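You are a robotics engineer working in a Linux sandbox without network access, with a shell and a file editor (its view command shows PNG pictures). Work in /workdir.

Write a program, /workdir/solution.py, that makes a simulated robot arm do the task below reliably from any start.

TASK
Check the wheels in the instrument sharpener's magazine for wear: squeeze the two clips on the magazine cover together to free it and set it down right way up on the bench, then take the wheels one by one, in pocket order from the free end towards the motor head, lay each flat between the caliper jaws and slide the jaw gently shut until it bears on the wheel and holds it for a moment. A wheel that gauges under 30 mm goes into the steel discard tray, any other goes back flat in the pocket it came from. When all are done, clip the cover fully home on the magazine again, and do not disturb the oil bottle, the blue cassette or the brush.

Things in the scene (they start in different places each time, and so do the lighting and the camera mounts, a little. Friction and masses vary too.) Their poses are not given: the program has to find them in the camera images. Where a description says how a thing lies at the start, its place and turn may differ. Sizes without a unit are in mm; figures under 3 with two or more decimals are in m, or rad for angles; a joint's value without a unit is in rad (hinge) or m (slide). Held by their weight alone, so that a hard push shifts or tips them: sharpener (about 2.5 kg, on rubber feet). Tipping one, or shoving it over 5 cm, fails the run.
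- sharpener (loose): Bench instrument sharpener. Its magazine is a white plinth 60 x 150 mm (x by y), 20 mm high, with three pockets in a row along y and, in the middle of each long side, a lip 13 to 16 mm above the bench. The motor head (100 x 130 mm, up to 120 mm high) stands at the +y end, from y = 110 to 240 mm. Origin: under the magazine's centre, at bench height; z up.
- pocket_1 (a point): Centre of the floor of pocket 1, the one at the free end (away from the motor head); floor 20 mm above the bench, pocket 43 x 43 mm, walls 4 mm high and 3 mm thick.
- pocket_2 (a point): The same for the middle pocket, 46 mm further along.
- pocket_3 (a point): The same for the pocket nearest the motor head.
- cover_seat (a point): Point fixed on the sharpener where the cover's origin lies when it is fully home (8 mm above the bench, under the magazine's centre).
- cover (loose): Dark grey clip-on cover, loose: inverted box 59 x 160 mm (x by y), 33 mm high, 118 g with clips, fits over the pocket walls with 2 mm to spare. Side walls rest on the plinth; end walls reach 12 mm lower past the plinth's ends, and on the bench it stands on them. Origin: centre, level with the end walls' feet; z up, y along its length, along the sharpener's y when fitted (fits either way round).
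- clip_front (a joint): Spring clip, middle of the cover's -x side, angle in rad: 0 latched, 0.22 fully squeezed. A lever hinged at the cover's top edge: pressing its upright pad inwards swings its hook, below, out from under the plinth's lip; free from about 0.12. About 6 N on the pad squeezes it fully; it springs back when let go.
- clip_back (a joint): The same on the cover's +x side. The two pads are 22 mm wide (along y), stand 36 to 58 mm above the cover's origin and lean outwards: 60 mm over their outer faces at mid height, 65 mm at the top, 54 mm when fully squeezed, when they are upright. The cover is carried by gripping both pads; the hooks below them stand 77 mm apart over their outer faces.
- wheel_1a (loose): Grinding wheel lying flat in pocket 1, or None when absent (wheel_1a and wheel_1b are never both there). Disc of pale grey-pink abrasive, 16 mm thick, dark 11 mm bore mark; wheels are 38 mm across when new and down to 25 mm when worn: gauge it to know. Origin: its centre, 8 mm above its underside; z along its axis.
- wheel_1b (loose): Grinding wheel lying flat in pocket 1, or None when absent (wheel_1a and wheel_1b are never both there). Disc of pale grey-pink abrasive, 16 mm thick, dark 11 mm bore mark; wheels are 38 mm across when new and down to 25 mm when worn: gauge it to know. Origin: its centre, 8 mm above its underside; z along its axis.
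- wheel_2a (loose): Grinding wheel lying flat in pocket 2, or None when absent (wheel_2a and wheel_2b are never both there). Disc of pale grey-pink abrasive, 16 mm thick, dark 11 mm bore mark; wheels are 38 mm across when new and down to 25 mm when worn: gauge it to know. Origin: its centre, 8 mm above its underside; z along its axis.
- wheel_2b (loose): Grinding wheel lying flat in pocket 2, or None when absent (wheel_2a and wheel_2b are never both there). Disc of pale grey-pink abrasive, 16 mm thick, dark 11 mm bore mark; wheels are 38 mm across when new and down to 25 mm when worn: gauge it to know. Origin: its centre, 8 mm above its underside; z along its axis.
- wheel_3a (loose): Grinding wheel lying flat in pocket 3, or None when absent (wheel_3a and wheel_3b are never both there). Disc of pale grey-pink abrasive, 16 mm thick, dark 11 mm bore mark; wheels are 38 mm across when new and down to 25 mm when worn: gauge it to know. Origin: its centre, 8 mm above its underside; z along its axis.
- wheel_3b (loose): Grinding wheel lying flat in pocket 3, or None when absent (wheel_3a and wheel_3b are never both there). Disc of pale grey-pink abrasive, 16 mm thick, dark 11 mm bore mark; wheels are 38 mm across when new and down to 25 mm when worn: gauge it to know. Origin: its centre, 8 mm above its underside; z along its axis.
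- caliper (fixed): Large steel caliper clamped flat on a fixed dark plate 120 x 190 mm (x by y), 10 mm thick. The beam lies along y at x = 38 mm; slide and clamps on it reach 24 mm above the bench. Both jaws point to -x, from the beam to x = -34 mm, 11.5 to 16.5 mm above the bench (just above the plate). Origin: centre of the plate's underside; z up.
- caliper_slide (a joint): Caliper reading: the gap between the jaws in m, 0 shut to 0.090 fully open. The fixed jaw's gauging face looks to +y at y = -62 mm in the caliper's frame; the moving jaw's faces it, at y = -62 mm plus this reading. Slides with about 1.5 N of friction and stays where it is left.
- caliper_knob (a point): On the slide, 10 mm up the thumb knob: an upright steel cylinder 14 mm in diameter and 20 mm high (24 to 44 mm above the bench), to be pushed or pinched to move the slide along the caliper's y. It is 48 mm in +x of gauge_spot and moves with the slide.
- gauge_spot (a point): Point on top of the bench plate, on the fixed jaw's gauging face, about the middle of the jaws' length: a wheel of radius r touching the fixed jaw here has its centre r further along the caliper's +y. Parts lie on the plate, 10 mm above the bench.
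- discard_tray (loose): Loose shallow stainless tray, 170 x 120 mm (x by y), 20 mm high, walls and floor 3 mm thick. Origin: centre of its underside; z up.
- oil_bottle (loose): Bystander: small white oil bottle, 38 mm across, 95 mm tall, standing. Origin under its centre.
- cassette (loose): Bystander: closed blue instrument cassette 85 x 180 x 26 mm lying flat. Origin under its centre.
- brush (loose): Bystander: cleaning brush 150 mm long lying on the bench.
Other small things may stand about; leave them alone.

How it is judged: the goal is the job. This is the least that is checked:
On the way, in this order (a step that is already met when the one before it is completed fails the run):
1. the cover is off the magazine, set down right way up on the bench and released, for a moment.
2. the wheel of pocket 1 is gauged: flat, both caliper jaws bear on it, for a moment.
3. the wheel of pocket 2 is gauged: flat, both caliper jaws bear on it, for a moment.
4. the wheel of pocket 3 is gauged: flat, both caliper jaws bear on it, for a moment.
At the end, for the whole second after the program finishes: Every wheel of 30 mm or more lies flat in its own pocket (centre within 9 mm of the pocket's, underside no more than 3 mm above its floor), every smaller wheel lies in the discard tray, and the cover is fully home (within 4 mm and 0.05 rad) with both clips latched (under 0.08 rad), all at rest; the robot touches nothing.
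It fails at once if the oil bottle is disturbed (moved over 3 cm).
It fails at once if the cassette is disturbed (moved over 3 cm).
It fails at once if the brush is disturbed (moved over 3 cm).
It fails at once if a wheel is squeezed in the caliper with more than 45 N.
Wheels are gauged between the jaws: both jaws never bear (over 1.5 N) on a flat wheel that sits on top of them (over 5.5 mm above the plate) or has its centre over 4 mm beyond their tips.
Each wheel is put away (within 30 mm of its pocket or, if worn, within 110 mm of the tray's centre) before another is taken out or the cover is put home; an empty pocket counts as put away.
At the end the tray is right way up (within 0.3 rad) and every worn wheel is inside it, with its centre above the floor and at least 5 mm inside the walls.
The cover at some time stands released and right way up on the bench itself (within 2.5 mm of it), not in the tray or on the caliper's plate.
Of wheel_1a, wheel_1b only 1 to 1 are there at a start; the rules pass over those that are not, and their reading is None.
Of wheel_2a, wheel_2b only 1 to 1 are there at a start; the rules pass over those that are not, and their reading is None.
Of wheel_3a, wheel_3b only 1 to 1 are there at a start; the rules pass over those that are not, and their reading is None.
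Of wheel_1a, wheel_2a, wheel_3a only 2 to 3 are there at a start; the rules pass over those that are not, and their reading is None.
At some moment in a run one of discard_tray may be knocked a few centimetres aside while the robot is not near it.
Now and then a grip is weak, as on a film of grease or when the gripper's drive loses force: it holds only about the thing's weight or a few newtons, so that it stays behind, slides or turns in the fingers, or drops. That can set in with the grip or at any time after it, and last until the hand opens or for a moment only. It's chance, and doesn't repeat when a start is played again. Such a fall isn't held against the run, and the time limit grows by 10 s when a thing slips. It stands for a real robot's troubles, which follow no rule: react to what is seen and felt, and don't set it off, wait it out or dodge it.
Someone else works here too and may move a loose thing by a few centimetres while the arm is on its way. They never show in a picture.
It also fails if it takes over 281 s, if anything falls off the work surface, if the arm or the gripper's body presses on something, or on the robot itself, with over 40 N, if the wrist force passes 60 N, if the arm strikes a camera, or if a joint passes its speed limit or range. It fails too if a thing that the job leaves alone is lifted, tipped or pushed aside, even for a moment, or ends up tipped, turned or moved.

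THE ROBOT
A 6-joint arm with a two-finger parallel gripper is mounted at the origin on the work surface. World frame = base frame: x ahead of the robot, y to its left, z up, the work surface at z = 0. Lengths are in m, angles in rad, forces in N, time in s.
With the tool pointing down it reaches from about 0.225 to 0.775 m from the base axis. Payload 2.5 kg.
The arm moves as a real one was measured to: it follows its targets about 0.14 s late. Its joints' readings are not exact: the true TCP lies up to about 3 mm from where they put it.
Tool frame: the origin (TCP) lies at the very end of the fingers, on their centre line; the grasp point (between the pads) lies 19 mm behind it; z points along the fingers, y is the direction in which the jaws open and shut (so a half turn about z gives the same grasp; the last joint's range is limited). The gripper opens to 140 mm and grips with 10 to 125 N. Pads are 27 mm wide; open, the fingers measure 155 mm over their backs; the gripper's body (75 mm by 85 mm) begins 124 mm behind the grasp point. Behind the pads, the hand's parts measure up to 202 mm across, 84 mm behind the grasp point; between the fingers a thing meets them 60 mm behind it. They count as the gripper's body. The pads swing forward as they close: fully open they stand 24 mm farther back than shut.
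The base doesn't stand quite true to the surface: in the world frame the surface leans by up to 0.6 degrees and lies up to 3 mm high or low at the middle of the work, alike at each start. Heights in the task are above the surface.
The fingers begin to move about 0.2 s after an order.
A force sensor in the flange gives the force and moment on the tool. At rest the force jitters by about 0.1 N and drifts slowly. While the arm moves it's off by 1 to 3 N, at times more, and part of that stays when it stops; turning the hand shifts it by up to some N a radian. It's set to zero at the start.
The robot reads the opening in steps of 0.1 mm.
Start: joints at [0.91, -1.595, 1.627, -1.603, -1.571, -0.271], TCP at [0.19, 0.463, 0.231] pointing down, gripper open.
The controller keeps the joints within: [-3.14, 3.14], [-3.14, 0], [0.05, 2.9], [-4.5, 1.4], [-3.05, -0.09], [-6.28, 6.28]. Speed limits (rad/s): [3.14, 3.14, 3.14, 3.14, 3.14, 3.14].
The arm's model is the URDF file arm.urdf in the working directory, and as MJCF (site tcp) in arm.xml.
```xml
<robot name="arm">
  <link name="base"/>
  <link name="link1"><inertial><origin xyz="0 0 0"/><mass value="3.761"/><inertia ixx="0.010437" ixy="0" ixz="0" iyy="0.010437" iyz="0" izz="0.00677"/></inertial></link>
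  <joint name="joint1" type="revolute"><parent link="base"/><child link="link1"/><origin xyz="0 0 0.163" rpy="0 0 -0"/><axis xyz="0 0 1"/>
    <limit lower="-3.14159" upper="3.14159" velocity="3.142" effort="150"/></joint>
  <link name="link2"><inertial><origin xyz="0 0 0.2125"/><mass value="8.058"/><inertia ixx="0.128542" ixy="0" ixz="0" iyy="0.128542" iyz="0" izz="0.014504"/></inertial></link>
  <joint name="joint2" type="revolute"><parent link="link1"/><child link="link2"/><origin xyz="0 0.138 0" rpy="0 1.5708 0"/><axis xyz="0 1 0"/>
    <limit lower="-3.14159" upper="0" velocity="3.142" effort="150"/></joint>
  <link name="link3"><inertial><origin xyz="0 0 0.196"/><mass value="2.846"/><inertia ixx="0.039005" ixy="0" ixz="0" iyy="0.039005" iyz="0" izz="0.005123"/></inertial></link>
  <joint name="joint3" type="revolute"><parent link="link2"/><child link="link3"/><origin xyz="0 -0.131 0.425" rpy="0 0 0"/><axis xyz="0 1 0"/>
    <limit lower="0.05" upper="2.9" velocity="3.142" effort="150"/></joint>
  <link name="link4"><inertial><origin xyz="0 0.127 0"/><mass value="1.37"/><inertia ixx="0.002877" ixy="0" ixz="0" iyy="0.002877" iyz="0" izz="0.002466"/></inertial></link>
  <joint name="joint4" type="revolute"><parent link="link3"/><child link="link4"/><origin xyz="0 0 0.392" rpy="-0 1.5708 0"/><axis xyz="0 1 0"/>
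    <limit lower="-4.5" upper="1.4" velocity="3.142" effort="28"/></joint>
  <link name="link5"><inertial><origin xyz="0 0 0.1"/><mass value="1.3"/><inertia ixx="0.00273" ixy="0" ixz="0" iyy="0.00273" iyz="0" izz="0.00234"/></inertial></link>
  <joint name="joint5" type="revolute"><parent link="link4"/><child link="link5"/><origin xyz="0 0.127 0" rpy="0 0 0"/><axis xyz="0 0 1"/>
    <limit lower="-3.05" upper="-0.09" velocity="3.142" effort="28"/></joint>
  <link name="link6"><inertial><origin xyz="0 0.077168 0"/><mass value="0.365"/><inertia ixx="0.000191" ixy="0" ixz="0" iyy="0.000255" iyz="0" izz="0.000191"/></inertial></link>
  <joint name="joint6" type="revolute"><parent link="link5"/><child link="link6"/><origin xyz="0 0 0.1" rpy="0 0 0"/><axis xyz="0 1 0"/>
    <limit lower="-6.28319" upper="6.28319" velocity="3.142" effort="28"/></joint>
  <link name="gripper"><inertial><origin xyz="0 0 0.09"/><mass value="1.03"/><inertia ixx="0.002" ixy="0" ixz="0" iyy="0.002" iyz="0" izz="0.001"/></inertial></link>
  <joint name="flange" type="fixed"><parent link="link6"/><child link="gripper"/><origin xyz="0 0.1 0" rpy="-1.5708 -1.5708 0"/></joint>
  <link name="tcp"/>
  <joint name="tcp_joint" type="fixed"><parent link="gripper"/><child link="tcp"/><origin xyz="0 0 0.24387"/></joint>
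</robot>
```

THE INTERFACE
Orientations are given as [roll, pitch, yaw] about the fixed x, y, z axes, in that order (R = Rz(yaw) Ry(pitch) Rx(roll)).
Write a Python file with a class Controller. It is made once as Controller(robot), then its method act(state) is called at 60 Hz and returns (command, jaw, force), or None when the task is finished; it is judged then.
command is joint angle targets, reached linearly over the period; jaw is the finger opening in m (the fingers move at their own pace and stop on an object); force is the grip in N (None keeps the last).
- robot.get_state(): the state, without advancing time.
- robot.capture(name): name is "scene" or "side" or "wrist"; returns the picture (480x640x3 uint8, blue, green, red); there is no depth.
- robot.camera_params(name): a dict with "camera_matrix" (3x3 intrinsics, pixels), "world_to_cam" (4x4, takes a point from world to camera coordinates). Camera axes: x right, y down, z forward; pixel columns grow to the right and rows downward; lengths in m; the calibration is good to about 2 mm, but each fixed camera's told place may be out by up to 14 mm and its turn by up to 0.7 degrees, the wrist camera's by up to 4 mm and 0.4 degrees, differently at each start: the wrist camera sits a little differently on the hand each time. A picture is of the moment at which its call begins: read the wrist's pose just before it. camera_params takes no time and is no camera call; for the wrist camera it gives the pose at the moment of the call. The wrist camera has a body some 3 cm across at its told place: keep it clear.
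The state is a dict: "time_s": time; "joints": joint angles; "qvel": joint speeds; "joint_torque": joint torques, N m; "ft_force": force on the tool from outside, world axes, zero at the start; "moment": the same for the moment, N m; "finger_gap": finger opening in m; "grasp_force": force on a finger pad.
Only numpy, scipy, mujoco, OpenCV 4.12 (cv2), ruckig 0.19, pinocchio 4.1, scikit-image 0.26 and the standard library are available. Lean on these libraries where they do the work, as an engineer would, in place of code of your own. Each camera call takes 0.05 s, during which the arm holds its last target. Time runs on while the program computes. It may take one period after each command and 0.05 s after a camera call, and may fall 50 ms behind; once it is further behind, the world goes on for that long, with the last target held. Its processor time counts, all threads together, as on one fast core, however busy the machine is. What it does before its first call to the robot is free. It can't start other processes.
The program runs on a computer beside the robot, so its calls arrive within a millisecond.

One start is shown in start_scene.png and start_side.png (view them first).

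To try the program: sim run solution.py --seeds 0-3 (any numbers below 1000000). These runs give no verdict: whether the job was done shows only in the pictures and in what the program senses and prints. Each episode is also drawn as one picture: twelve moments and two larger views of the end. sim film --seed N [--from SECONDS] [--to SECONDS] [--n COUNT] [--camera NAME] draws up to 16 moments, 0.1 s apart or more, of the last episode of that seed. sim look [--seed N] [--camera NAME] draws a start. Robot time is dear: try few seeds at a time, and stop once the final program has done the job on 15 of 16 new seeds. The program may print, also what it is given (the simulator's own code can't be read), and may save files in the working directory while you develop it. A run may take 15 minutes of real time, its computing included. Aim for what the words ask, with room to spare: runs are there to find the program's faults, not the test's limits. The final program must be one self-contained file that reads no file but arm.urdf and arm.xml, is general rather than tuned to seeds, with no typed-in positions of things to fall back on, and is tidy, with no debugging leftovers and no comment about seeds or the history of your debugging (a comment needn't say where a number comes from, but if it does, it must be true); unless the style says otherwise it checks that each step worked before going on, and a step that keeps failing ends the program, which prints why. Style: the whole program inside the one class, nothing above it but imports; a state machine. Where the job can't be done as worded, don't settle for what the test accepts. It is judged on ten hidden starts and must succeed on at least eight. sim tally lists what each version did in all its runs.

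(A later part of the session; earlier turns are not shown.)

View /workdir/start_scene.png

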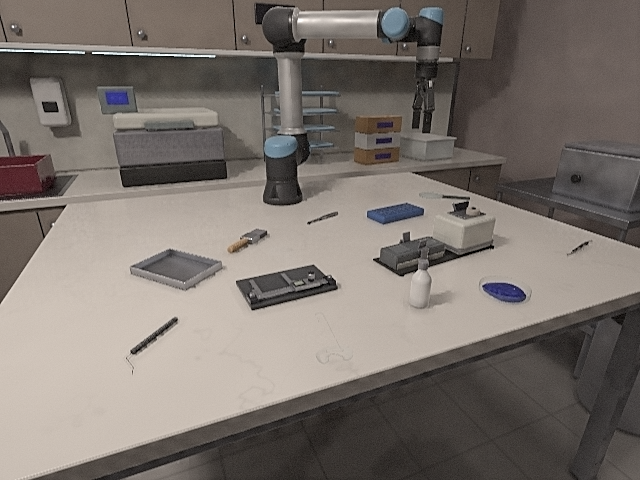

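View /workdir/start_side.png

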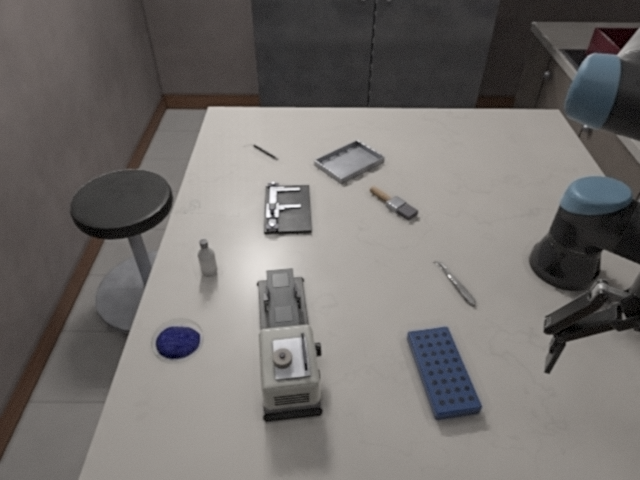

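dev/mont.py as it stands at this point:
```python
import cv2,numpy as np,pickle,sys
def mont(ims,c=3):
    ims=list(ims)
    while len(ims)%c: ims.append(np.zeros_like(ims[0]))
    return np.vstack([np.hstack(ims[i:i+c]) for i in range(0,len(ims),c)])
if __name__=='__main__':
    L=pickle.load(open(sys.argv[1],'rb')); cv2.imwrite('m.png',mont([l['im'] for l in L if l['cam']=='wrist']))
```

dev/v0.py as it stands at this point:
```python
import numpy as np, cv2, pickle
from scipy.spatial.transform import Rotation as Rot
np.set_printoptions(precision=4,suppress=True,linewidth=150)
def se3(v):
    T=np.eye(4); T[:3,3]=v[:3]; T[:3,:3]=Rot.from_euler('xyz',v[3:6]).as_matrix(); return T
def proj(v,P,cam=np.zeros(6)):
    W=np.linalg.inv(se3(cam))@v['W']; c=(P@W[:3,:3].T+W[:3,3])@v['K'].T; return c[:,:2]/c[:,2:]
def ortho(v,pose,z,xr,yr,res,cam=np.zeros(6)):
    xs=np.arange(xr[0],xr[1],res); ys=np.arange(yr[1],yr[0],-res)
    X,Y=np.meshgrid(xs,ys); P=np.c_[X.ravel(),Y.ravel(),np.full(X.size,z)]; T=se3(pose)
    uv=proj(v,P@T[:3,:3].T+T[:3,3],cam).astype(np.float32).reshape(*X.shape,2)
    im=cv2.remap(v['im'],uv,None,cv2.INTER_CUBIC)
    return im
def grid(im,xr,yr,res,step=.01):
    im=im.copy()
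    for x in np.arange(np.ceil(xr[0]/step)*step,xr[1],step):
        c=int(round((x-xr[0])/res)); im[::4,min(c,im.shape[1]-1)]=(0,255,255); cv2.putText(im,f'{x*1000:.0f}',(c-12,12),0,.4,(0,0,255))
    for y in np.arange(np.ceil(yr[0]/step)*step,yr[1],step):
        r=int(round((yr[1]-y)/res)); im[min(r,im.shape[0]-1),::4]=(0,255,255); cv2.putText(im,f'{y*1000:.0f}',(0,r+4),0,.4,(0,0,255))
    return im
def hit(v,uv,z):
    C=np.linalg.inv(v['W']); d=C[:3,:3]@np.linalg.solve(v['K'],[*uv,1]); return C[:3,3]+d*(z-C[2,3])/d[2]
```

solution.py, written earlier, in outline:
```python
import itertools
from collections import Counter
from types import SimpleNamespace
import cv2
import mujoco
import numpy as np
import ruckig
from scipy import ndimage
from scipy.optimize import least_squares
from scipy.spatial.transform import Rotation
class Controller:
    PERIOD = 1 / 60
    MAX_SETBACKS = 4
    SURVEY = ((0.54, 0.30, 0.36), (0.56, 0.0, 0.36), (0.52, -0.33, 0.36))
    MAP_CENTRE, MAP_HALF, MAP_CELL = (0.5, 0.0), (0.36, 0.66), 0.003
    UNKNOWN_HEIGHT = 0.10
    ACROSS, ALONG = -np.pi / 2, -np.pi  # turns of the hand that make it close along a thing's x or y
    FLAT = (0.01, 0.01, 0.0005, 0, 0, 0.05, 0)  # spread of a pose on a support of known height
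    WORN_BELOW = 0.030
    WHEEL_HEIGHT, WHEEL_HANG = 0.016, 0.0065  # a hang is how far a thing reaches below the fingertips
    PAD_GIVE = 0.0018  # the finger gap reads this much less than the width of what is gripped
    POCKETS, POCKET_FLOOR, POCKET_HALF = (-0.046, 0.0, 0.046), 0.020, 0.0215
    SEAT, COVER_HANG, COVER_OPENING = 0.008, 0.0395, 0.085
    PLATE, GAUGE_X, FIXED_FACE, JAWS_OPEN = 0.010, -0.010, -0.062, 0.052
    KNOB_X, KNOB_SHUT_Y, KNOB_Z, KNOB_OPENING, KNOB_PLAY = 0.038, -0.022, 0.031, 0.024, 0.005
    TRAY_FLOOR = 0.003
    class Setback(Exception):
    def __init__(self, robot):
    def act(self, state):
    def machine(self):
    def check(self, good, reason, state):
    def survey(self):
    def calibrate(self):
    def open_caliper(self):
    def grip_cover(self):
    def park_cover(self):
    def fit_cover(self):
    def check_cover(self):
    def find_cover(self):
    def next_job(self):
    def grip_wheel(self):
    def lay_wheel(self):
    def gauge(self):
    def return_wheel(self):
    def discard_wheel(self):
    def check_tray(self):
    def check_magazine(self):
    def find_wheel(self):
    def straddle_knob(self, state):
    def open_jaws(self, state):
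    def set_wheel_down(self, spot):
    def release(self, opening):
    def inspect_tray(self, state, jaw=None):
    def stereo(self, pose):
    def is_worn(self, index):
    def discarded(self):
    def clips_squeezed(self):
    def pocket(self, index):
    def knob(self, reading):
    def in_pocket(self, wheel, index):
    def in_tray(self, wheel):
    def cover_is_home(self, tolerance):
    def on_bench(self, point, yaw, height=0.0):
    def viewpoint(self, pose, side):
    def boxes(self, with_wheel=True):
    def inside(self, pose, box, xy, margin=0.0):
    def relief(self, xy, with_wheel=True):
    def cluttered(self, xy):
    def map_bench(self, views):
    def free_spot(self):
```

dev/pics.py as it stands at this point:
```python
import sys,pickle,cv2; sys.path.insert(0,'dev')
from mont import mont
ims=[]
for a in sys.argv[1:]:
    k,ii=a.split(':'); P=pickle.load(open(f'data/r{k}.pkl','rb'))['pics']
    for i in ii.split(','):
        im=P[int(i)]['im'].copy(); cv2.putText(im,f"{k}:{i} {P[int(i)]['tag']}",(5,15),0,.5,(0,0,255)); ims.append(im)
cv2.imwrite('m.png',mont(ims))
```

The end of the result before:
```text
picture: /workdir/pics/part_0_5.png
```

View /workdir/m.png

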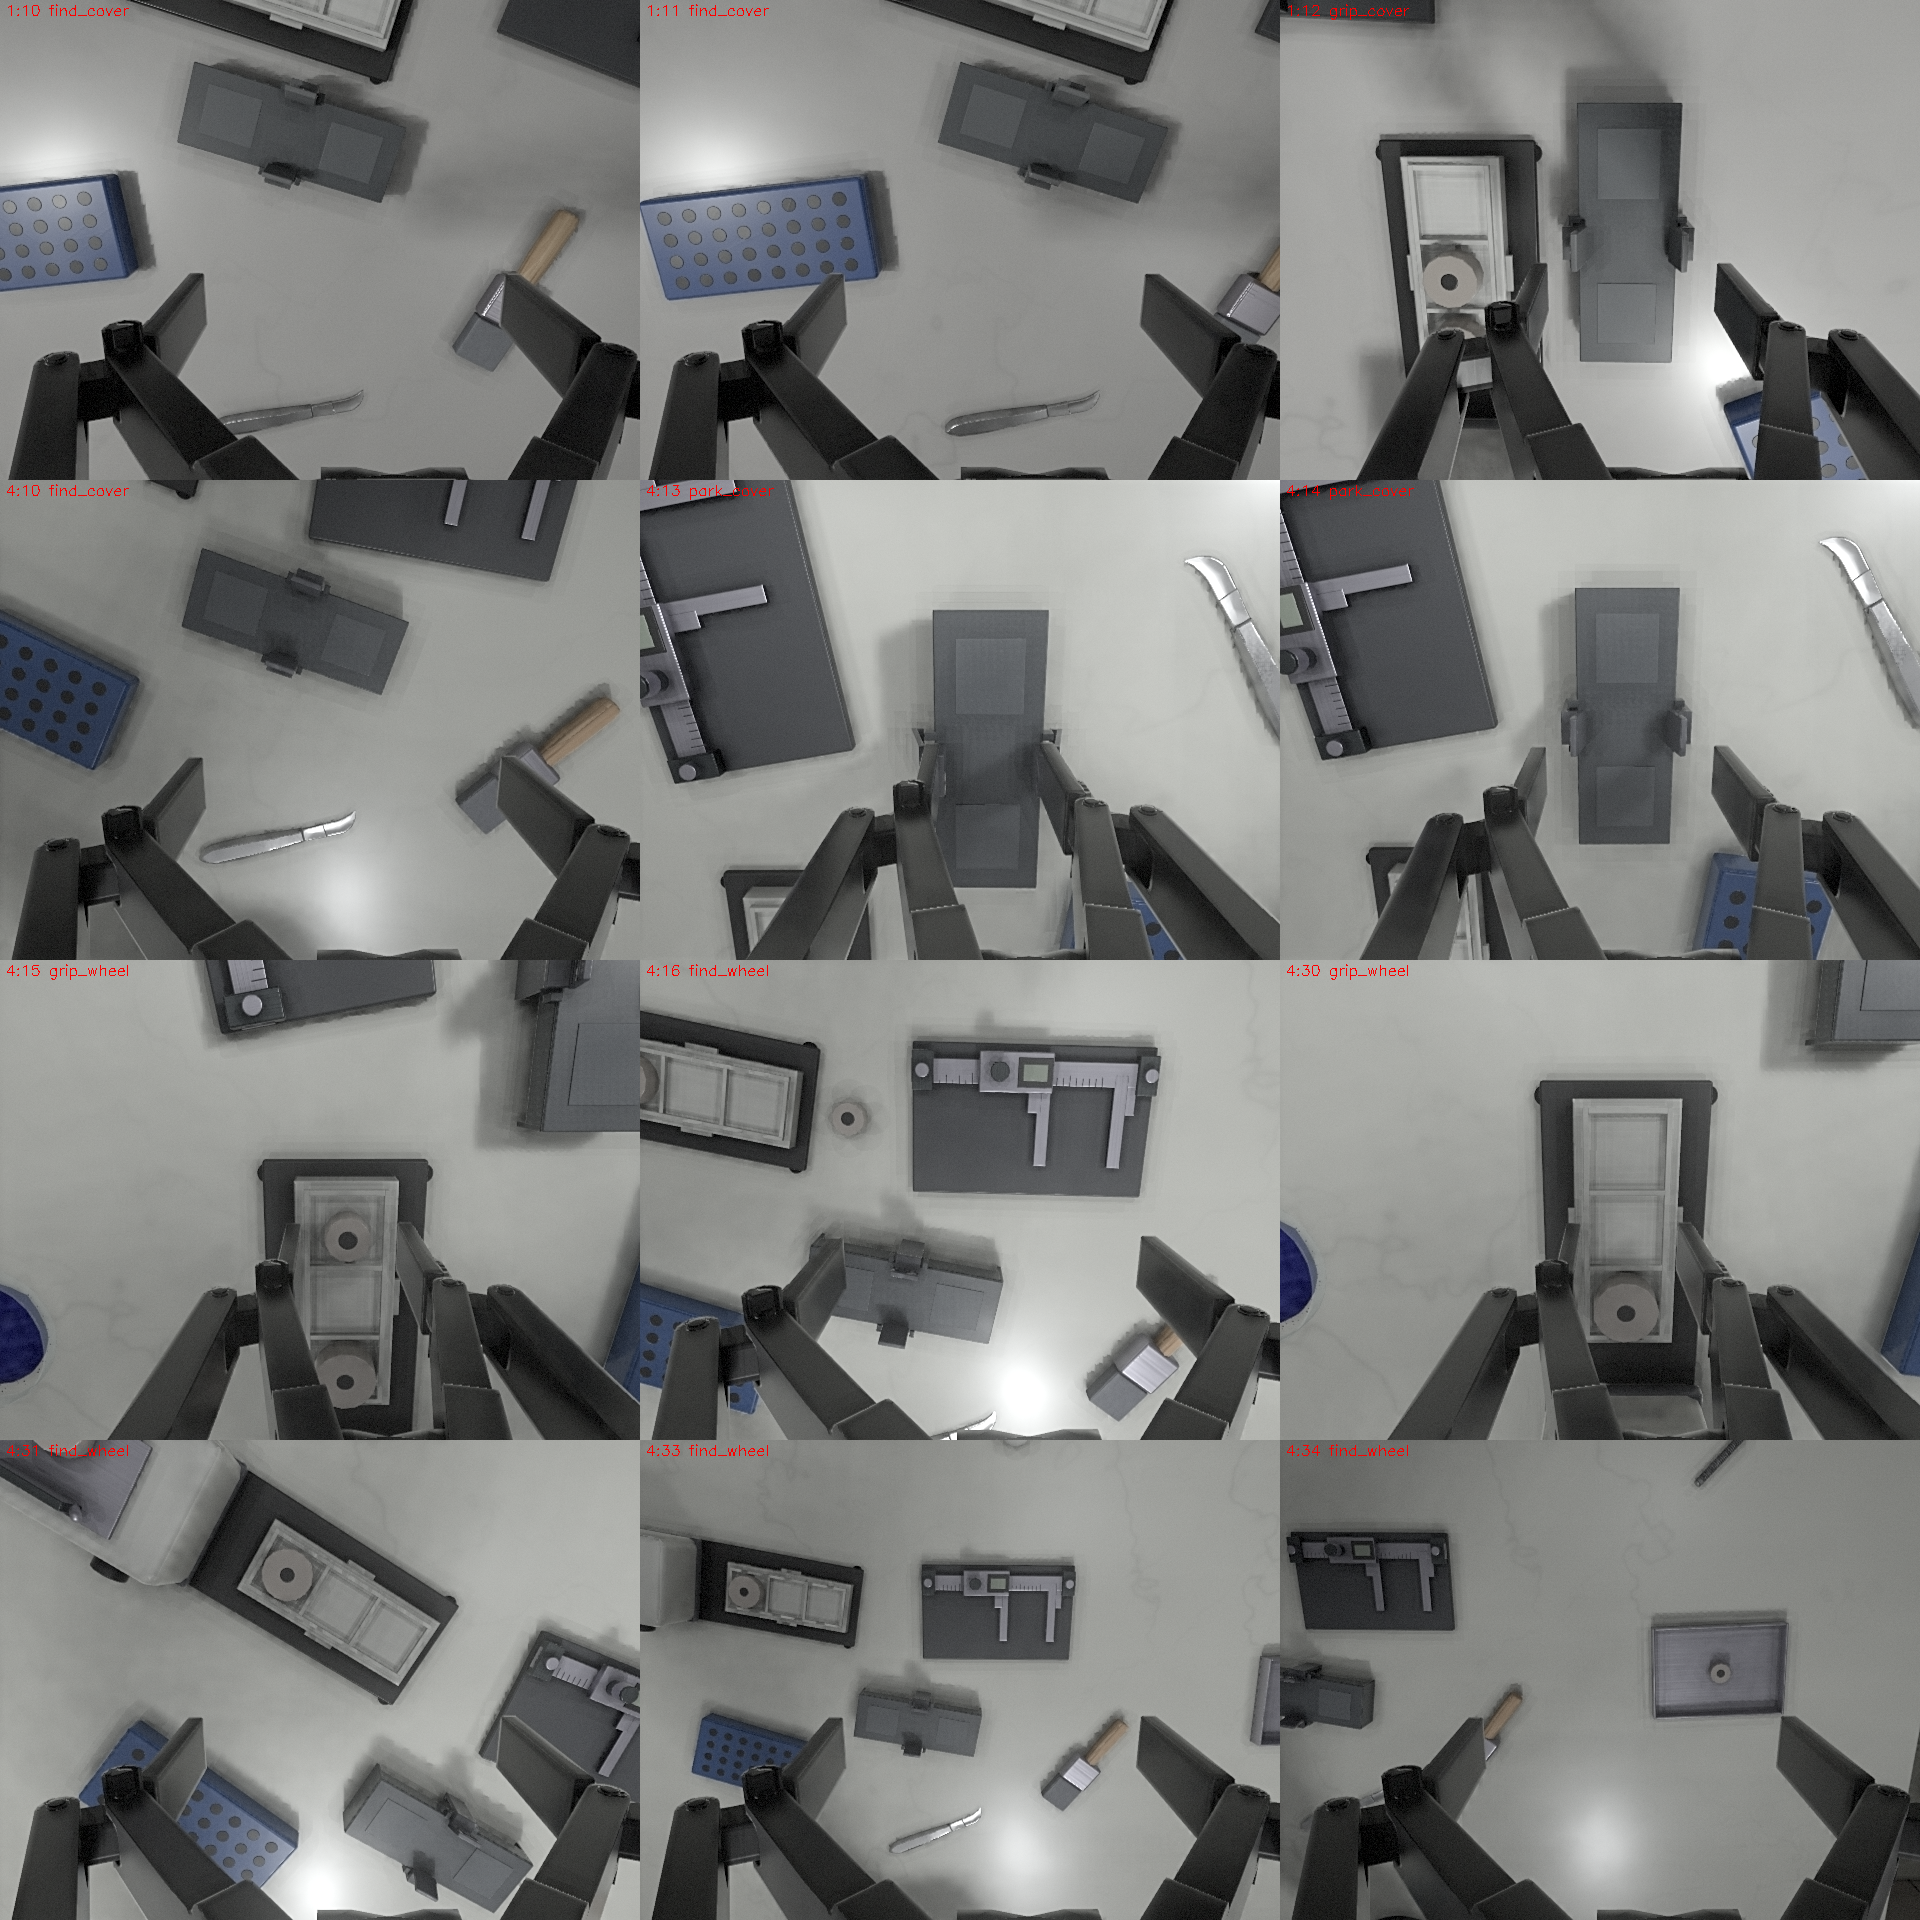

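```bash
cd /workdir; cat > dev/off.py <<'E'
import sys,pickle,cv2,numpy as np,time,copy; sys.path.insert(0,'dev'); sys.path.insert(0,'.')
from mont import mont
from solution import Controller
np.set_printoptions(precision=4,suppress=True,linewidth=170)
_R={}
def run(k):
    if k not in _R: _R[k]=pickle.load(open(f'data/r{k}.pkl','rb'))
    return _R[k]
class Fake:
    def __init__(s,st): s.st=st
    def get_state(s): return s.st
def at(k,i):
    R=run(k); p=R['pics'][i]; c=Controller(Fake(p['st']))
    for a,b in p['mem'].items(): setattr(c,a,copy.deepcopy(b))
    c.edges,c.clutter=R['edges'],R['clutter']
    return c,c.make_view(p['im'],p['params'],p['st'])
def view(c,k,i):
    p=run(k)['pics'][i]; return c.make_view(p['im'],p['params'],p['st'])
E
cat > dev/t7.py <<'E'
from off import *
c,v=at(3,34); print(c.wheel)
for s,g in c.search(c.models['bore'],[v],c.wheel,.014,c.wheel[2],[0],cell=.0012,count=2):
    f=c.fit(c.models['bore'],[v],g,(.003,.003,0,0,0,0,0),(3,2)); print(s,f.pose,f.quality,c.colour(v,f.pose,2.5),c.colour(v,f.pose,9))
ims=[]
for k in range(5):
    R=run(k); im=np.dstack([R['edges']*120,R['edges']*120,R['edges']*120+R['clutter']*135]).astype(np.uint8); ims.append(im)
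ims.append(np.zeros_like(im)); ims[-1][:,:241]=cv2.resize(v.image[240:330,260:350] if 0 else v.image[235:325,305:395],(241,241),interpolation=cv2.INTER_CUBIC)
a=mont(ims); a=cv2.resize(a,(1920,int(a.shape[0]*1920/a.shape[1])),interpolation=0)
out=[]
for k,i in ((2,28),(3,35),(4,16),(1,16),(0,21),(2,33)):
    c,v=at(k,i); L=np.log(cv2.GaussianBlur(v.image.astype(np.float32),(0,0),1.5)+8); L-=np.median(L[v.clear>0],axis=0)
    out.append(np.dstack([128+1200*(L[...,2]-L[...,1]),128+1200*(L[...,1]-L[...,0]),128+800*(L[...,2]-L[...,0])]).clip(0,255).astype(np.uint8))
cv2.imwrite('m.png',np.vstack([a,mont(out)]))
E
python3 dev/t7.py; grep -h -A3 -E ">> grip_cover 0" data/r[0-4].txt | grep "fit cover" | cut -c1-140;  for k in 0 1 2 3 4; do grep -E "touch True|>> (lay|return|park|disc|fit)" data/r$k.txt | grep -A1 ">>" | grep -v '^--' | cut -c1-70 | paste -s | sed 's/  */ /g'; done
```

View /workdir/m.png

```text
[0.5606 0.0723 0.0025 0.0011 0.0046 0.0328 0.    ]
14.64161 [0.5606 0.0718 0.0025 0.     0.     0.     0.    ] 0.5 [56. 56. 56.] [143. 148. 152.]
5.6064773 [0.5738 0.0721 0.0025 0.     0.     0.     0.    ] 0.1111111111111111 [76.  79.5 82. ] [143.  148.  148.5]
24.4     fit cover 0.97 [ 0.5494  0.0403  0.0091 -0.0034  0.0015 -0.213   0.    ] d [ 2.8725 -1.8189  1.8415] 
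22.9     fit cover 0.83 [ 0.6268  0.1095  0.0083 -0.0012  0.0053 -0.0963  0.    ] d [-2.6576  0.51    0.868 ] 
35.7     fit cover 0.82 [ 0.5175  0.0931  0.0005 -0.0153 -0.0215 -0.0954  0.    ] d [-0.0745 -0.1255  1.1941] 
23.8     fit cover 0.89 [ 0.617   0.0476  0.0081 -0.004   0.0061 -0.1852  0.    ] d [3.3286 1.6762 2.2365] 
37.9     fit cover 0.81 [ 0.421   0.2076  0.0002 -0.0148 -0.0377 -0.3603  0.    ] d [ 0.0725 -0.0808  0.4138] 
24.4     fit cover 0.96 [0.6386 0.1526 0.0077 0.0011 0.0046 0.0328 0.    ] d [ 0.9143 -2.2875  1.1413] 
36.1     fit cover 0.69 [ 0.6385  0.06    0.0175  0.2204  0.02   -0.0136  0.    ] d [-0.1527 -0.1386 -0.1637] 
36.1     fit cover 0.69 [ 0.6385  0.06    0.0175  0.2204  0.02   -0.0136  0.    ] d [-0.1498 -4.1349 -0.1625] 
23.2     fit cover 0.96 [ 0.6002  0.2292  0.0085  0.0005  0.0011 -0.1822  0.    ] d [ 0.233  -1.9481  1.2331] 
36.2     fit cover 1.00 [ 0.4567  0.0637  0.0002 -0.0033 -0.021  -0.1689  0.    ] d [-0.5555 -0.0713  0.6441] 
28.4 >> park_cover 0	32.7 touch True left 8.19 [0.4198 0.084 0.0405] gf 30.4	38.1 >> lay_wheel 0	41.8 touch True left 5.89 [ 0.5486 -0.2298 0.0184] gf 20.6	56.8 >> discard_wheel 0	62.7 touch True left 4.92 [ 0.4751 -0.4989 0.0133] gf 20.1	70.0 >> lay_wheel 1	81.3 >> lay_wheel 1	85.6 touch True left 3.80 [ 0.5479 -0.2264 0.018 ] gf 20.6	100.0 >> return_wheel 1	105.0 touch True left 2.14 [0.5497 0.0403 0.0257] gf 20.1	109.3 >> lay_wheel 2	121.2 >> lay_wheel 2	125.5 touch True left 3.96 [ 0.5476 -0.2245 0.0182] gf 20.2	139.0 >> return_wheel 2	144.1 touch True left 2.18 [0.5595 0.0853 0.0256] gf 20.3	151.8 >> fit_cover 2	157.1 touch True left 3.41 [0.5506 0.0405 0.0484] gf 30.3
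26.9 >> park_cover 0	39.6 >> park_cover 0	42.9 touch True left 6.52 [0.4952 0.0957 0.0409] gf 30.1
27.7 >> park_cover 0	41.9 >> park_cover 0	46.4 touch True left 9.77 [0.4776 0.1864 0.0408] gf 30.1	51.9 >> lay_wheel 0	54.9 touch True left 13.88 [ 0.4423 -0.0847 0.0258] gf 5.7	63.8 >> lay_wheel 0	67.0 touch True left 4.01 [ 0.4422 -0.0848 0.0177] gf 20.6	82.2 >> discard_wheel 0
28.4 >> park_cover 0	40.1 >> park_cover 0	45.1 touch True left 10.01 [ 0.659 -0.1621 0.0406] gf 30.3	51.6 >> lay_wheel 0	63.1 >> lay_wheel 0	66.1 touch True left 3.71 [ 0.5044 -0.0876 0.0152] gf 20.3	80.0 >> return_wheel 0	90.6 >> return_wheel 0	95.1 touch True left 3.06 [0.6405 0.1066 0.0252] gf 20.4	99.4 >> lay_wheel 1
27.2 >> park_cover 0	40.3 >> park_cover 0	43.0 touch True left 9.02 [0.438 0.0721 0.0404] gf 30.2	48.5 >> lay_wheel 0	59.3 >> lay_wheel 0	63.4 touch True left 4.60 [ 0.5694 -0.0736 0.0162] gf 20.2	78.2 >> discard_wheel 0	89.5 >> discard_wheel 0	94.2 touch True left 7.37 [ 0.4639 -0.4677 0.0118] gf 20.1
```

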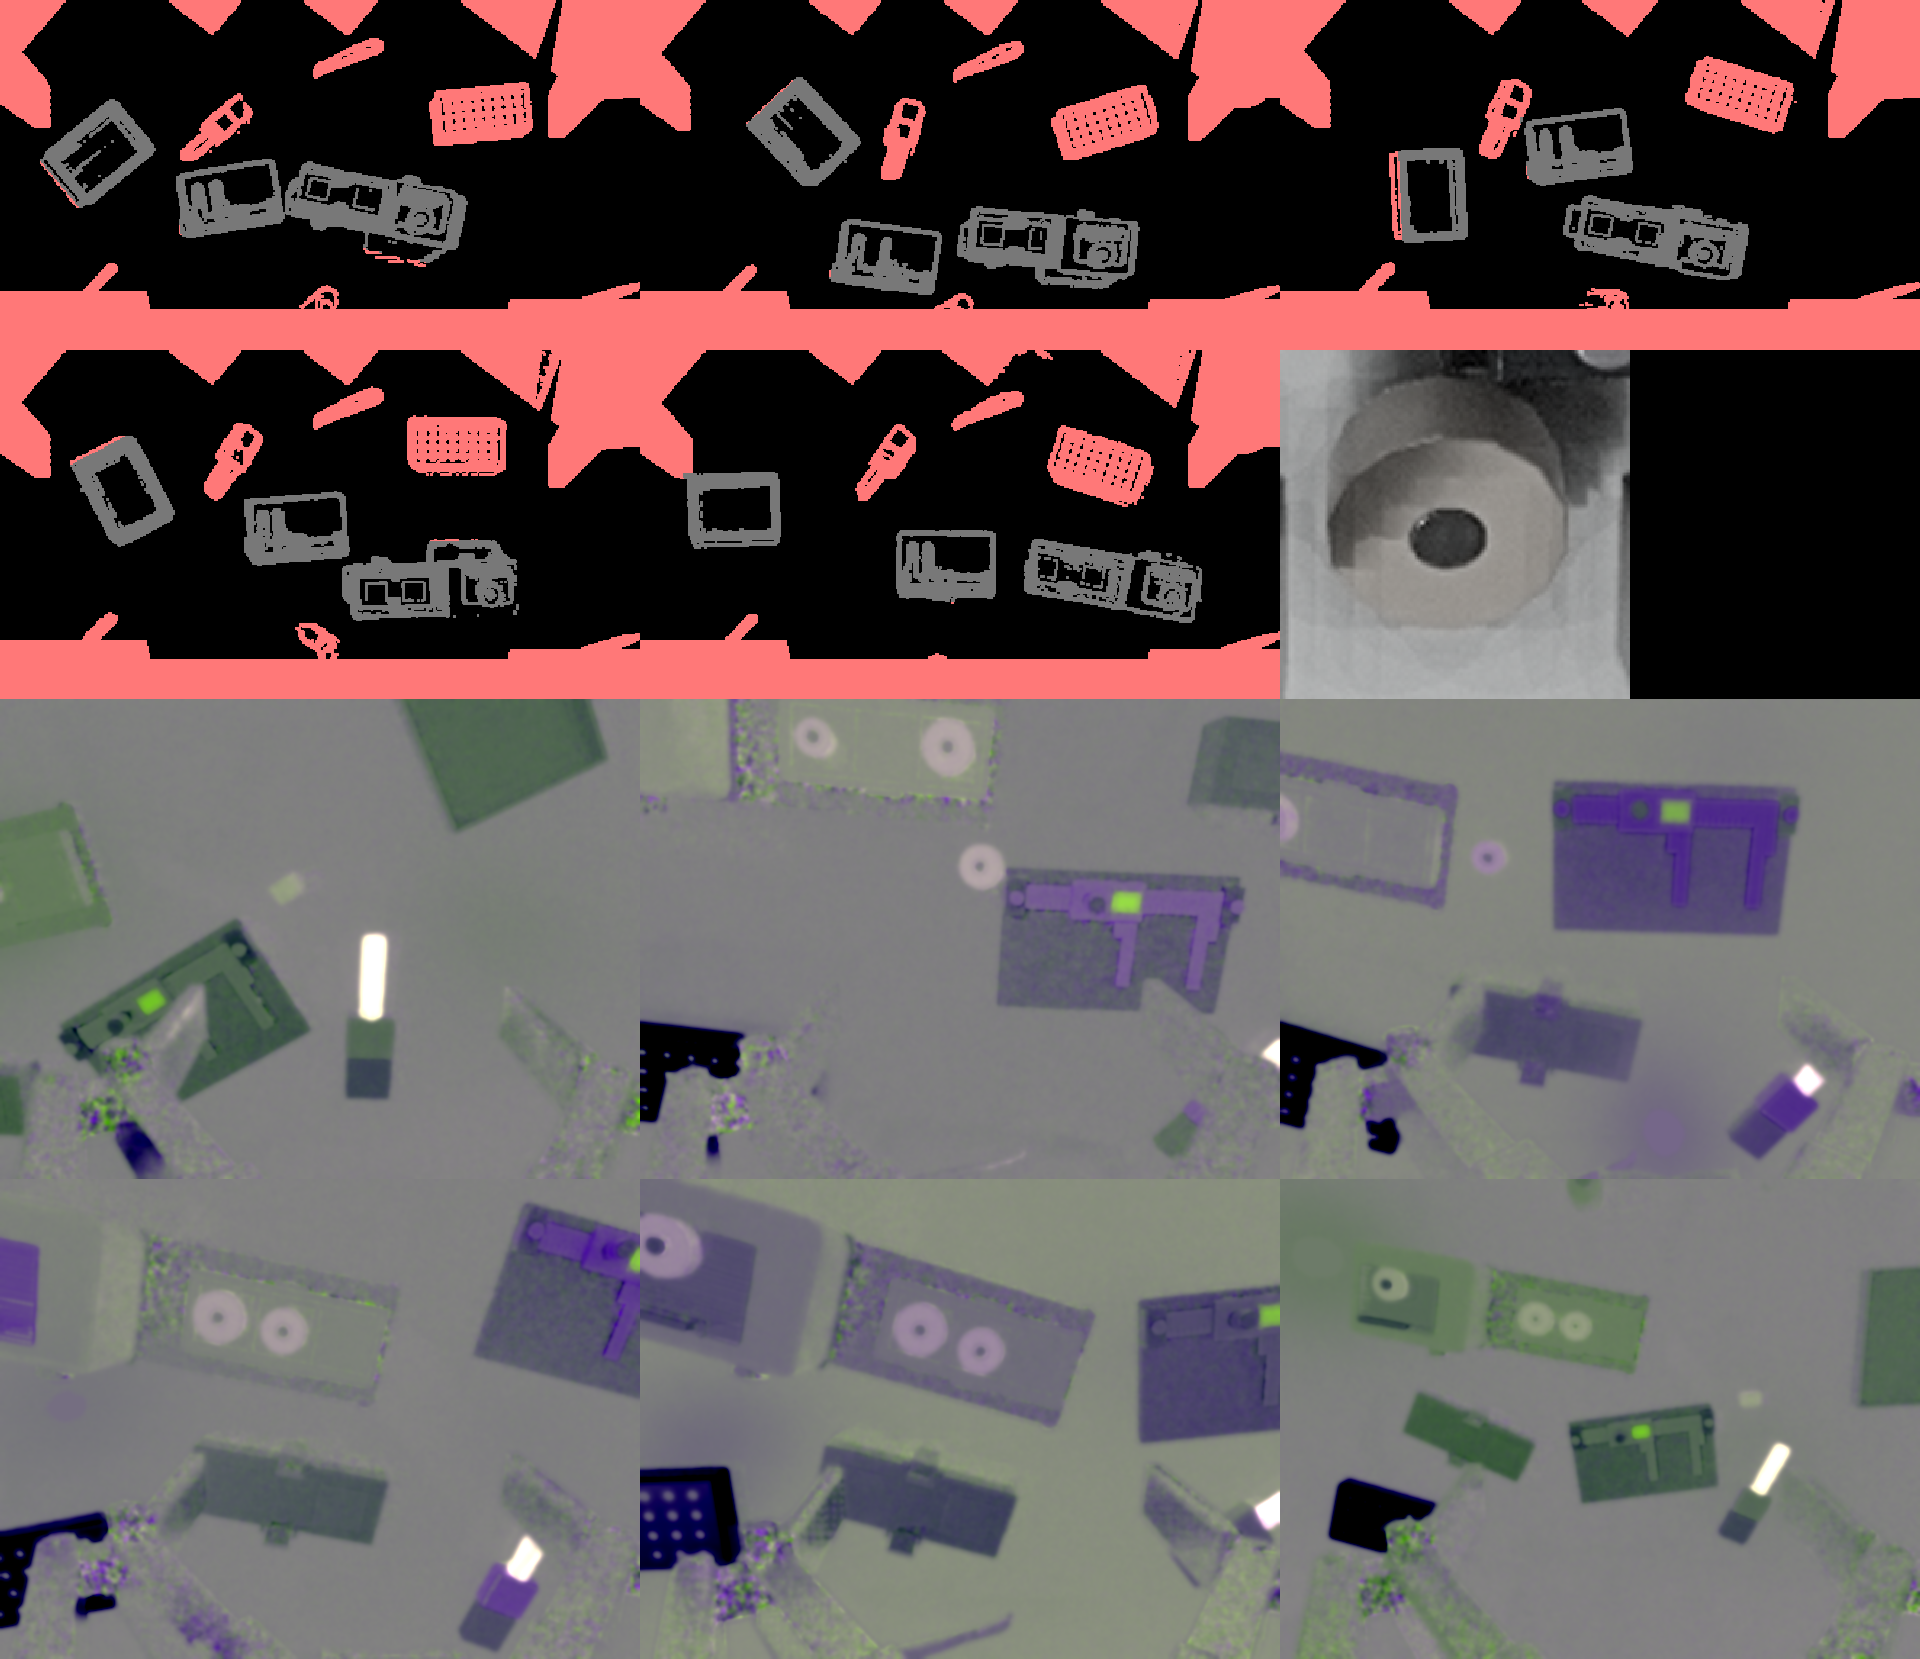

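```bash
cd /workdir; cat > dev/t8.py <<'E'
from off import *
C=Controller
def cov(b,ls,lz,lb,foot,sp=4):
    lid=C.rectangle(-29.5-b,29.5+b,-80-b,80+b,33,0,foot=foot); lid=lid[np.abs(lid[:,1])>.02]
    return np.vstack([lid]+[C.rectangle(-18-lb,18+lb,y-20-lb,y+20+lb,lz,ls,spacing=6) for y in (46,-46)])
cases=[(0,9,8),(0,11,0),(0,43,0),(0,46,8),(1,9,8),(1,12,0),(1,14,0),(2,9,8),(2,12,0),(2,14,0),(3,9,8),(3,14,0),(4,9,8),(4,12,0),(4,14,0)]
D=[]
for k,i,h in cases:
    c,v=at(k,i); g=c.on_bench(c.cover,c.cover[5],h/1000); g=c.fit(c.models['cover'],[v],g,(.01,.01,0,0,0,.05,0)).pose; D.append((c,v,g))
for name,m in (('orig',cov(0,0,33.5,0,None)),('sign',cov(0,-1,33.5,0,None)),('sign b.2',cov(.2,-1,33.5,0,None)),('sign z34',cov(0,-1,34,0,None)),('sign z34 b',cov(.2,-1,34,0.1,None))):
    R=[]
    for c,v,g in D:
        f=c.fit(m,[v],g,(.01,.01,.003,.03,.03,.05,0)); f2=c.fit(m,[v],g,(.01,.01,.003,0,0,.05,0)); 
        R.append([*(c.local(g,f.pose[:3])*1000),*(f.pose[3:5]-g[3:5])*100,f.quality,c.local(g,f2.pose[:3])[2]*1000,f2.quality])
    R=np.array(R); print(name,'\n',R.mean(0).round(2),'\n',R.std(0).round(2))
    if name in('orig','sign z34'): print(R.round(2))
import v0
ims=[]
for c,v,g in D[::2]:
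    G=c.grid((0,0),(.04,.09),.00025); W=c.place(g,np.dstack([G,np.full(G.shape[:2],.033)]).reshape(-1,3)).reshape(*G.shape[:2],3)
    im=c.sample(v.grey,c.project(v,W),cv2.INTER_CUBIC); ims.append((128+4*(im-np.median(im[100:220]))).clip(0,255).astype(np.uint8))
cv2.imwrite('m.png',mont(ims,2))
E
python3 dev/t8.py
```

View /workdir/m.png

```text
orig 
 [ 0.31 -0.05  0.66  0.51 -0.98  0.91  0.96  0.88] 
 [0.29 0.4  1.16 0.82 0.85 0.08 0.73 0.08]
[[ 0.88 -0.22  1.76  0.48 -2.62  0.99  1.9   0.97]
 [ 0.65  0.03  0.11  0.58 -2.08  0.78  0.49  0.74]
 [ 0.31 -0.3   0.57  0.5  -0.74  0.76  0.86  0.75]
 [ 0.45  0.01  1.37  0.44 -1.17  0.99  1.59  0.98]
 [ 0.63 -0.18  0.94  0.15 -1.88  0.85  0.88  0.83]
 [ 0.08  0.55 -1.33  1.8  -0.68  0.91 -0.19  0.84]
 [ 0.07  0.97 -2.17  2.78 -1.13  0.96 -0.24  0.81]
 [ 0.07 -0.28  1.93  0.52 -0.05  0.9   2.25  0.89]
 [ 0.05 -0.01  0.37  0.25 -0.17  0.89  0.54  0.89]
 [ 0.01  0.14  0.34  0.89 -0.01  0.96  0.99  0.92]
 [ 0.13 -0.44  1.24 -0.14 -0.21  0.96  1.15  0.96]
 [-0.11 -0.83  2.62 -0.82  0.23  0.81  2.03  0.78]
 [ 0.31 -0.06  0.99  0.47 -0.75  0.96  1.26  0.96]
 [ 0.63 -0.07  0.67  0.   -2.01  1.    0.57  0.98]
 [ 0.47 -0.14  0.49 -0.22 -1.46  0.89  0.35  0.93]]
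sign 
 [ 0.34 -0.08  0.7   0.38 -1.05  0.85  0.93  0.85] 
 [0.27 0.4  1.13 0.71 0.82 0.11 0.73 0.1 ]
sign b.2 
 [ 0.45  0.25 -0.34  0.92 -1.55  0.83  0.2   0.83] 
 [0.29 0.34 1.03 0.65 0.94 0.07 0.7  0.09]
sign z34 
 [ 0.3  -0.05  0.59  0.5  -0.93  0.87  0.91  0.87] 
 [0.27 0.4  1.14 0.71 0.8  0.11 0.73 0.1 ]
[[ 0.8  -0.18  1.53  0.66 -2.35  0.99  1.86  0.95]
 [ 0.67  0.02  0.17  0.57 -2.03  0.78  0.6   0.83]
 [ 0.31 -0.3   0.47  0.6  -0.79  0.8   0.81  0.77]
 [ 0.38  0.04  1.23  0.59 -0.95  0.99  1.52  0.99]
 [ 0.64 -0.17  0.79  0.25 -1.86  0.87  0.72  0.83]
 [ 0.03  0.53 -1.32  1.67 -0.43  0.85 -0.27  0.78]
 [ 0.06  1.04 -2.3   2.42 -0.99  0.61 -0.24  0.69]
 [ 0.03 -0.3   1.95  0.39  0.08  0.78  2.2   0.78]
 [ 0.18 -0.05  0.35 -0.01 -0.71  0.81  0.38  0.83]
 [ 0.17 -0.03  0.56  0.39 -0.35  0.78  0.83  0.82]
 [ 0.07 -0.45  1.17 -0.08 -0.    0.96  1.13  0.96]
 [-0.16 -0.77  2.49 -0.61  0.42  0.89  2.07  0.87]
 [ 0.33 -0.02  0.81  0.66 -0.81  1.    1.18  1.  ]
 [ 0.55 -0.05  0.56  0.09 -1.71  1.    0.56  1.  ]
 [ 0.5  -0.12  0.44 -0.12 -1.55  1.    0.36  0.98]]
sign z34 b 
 [ 0.38  0.36 -0.63  1.23 -1.35  0.84  0.12  0.83] 
 [0.28 0.39 1.11 0.7  0.87 0.1  0.7  0.12]
```

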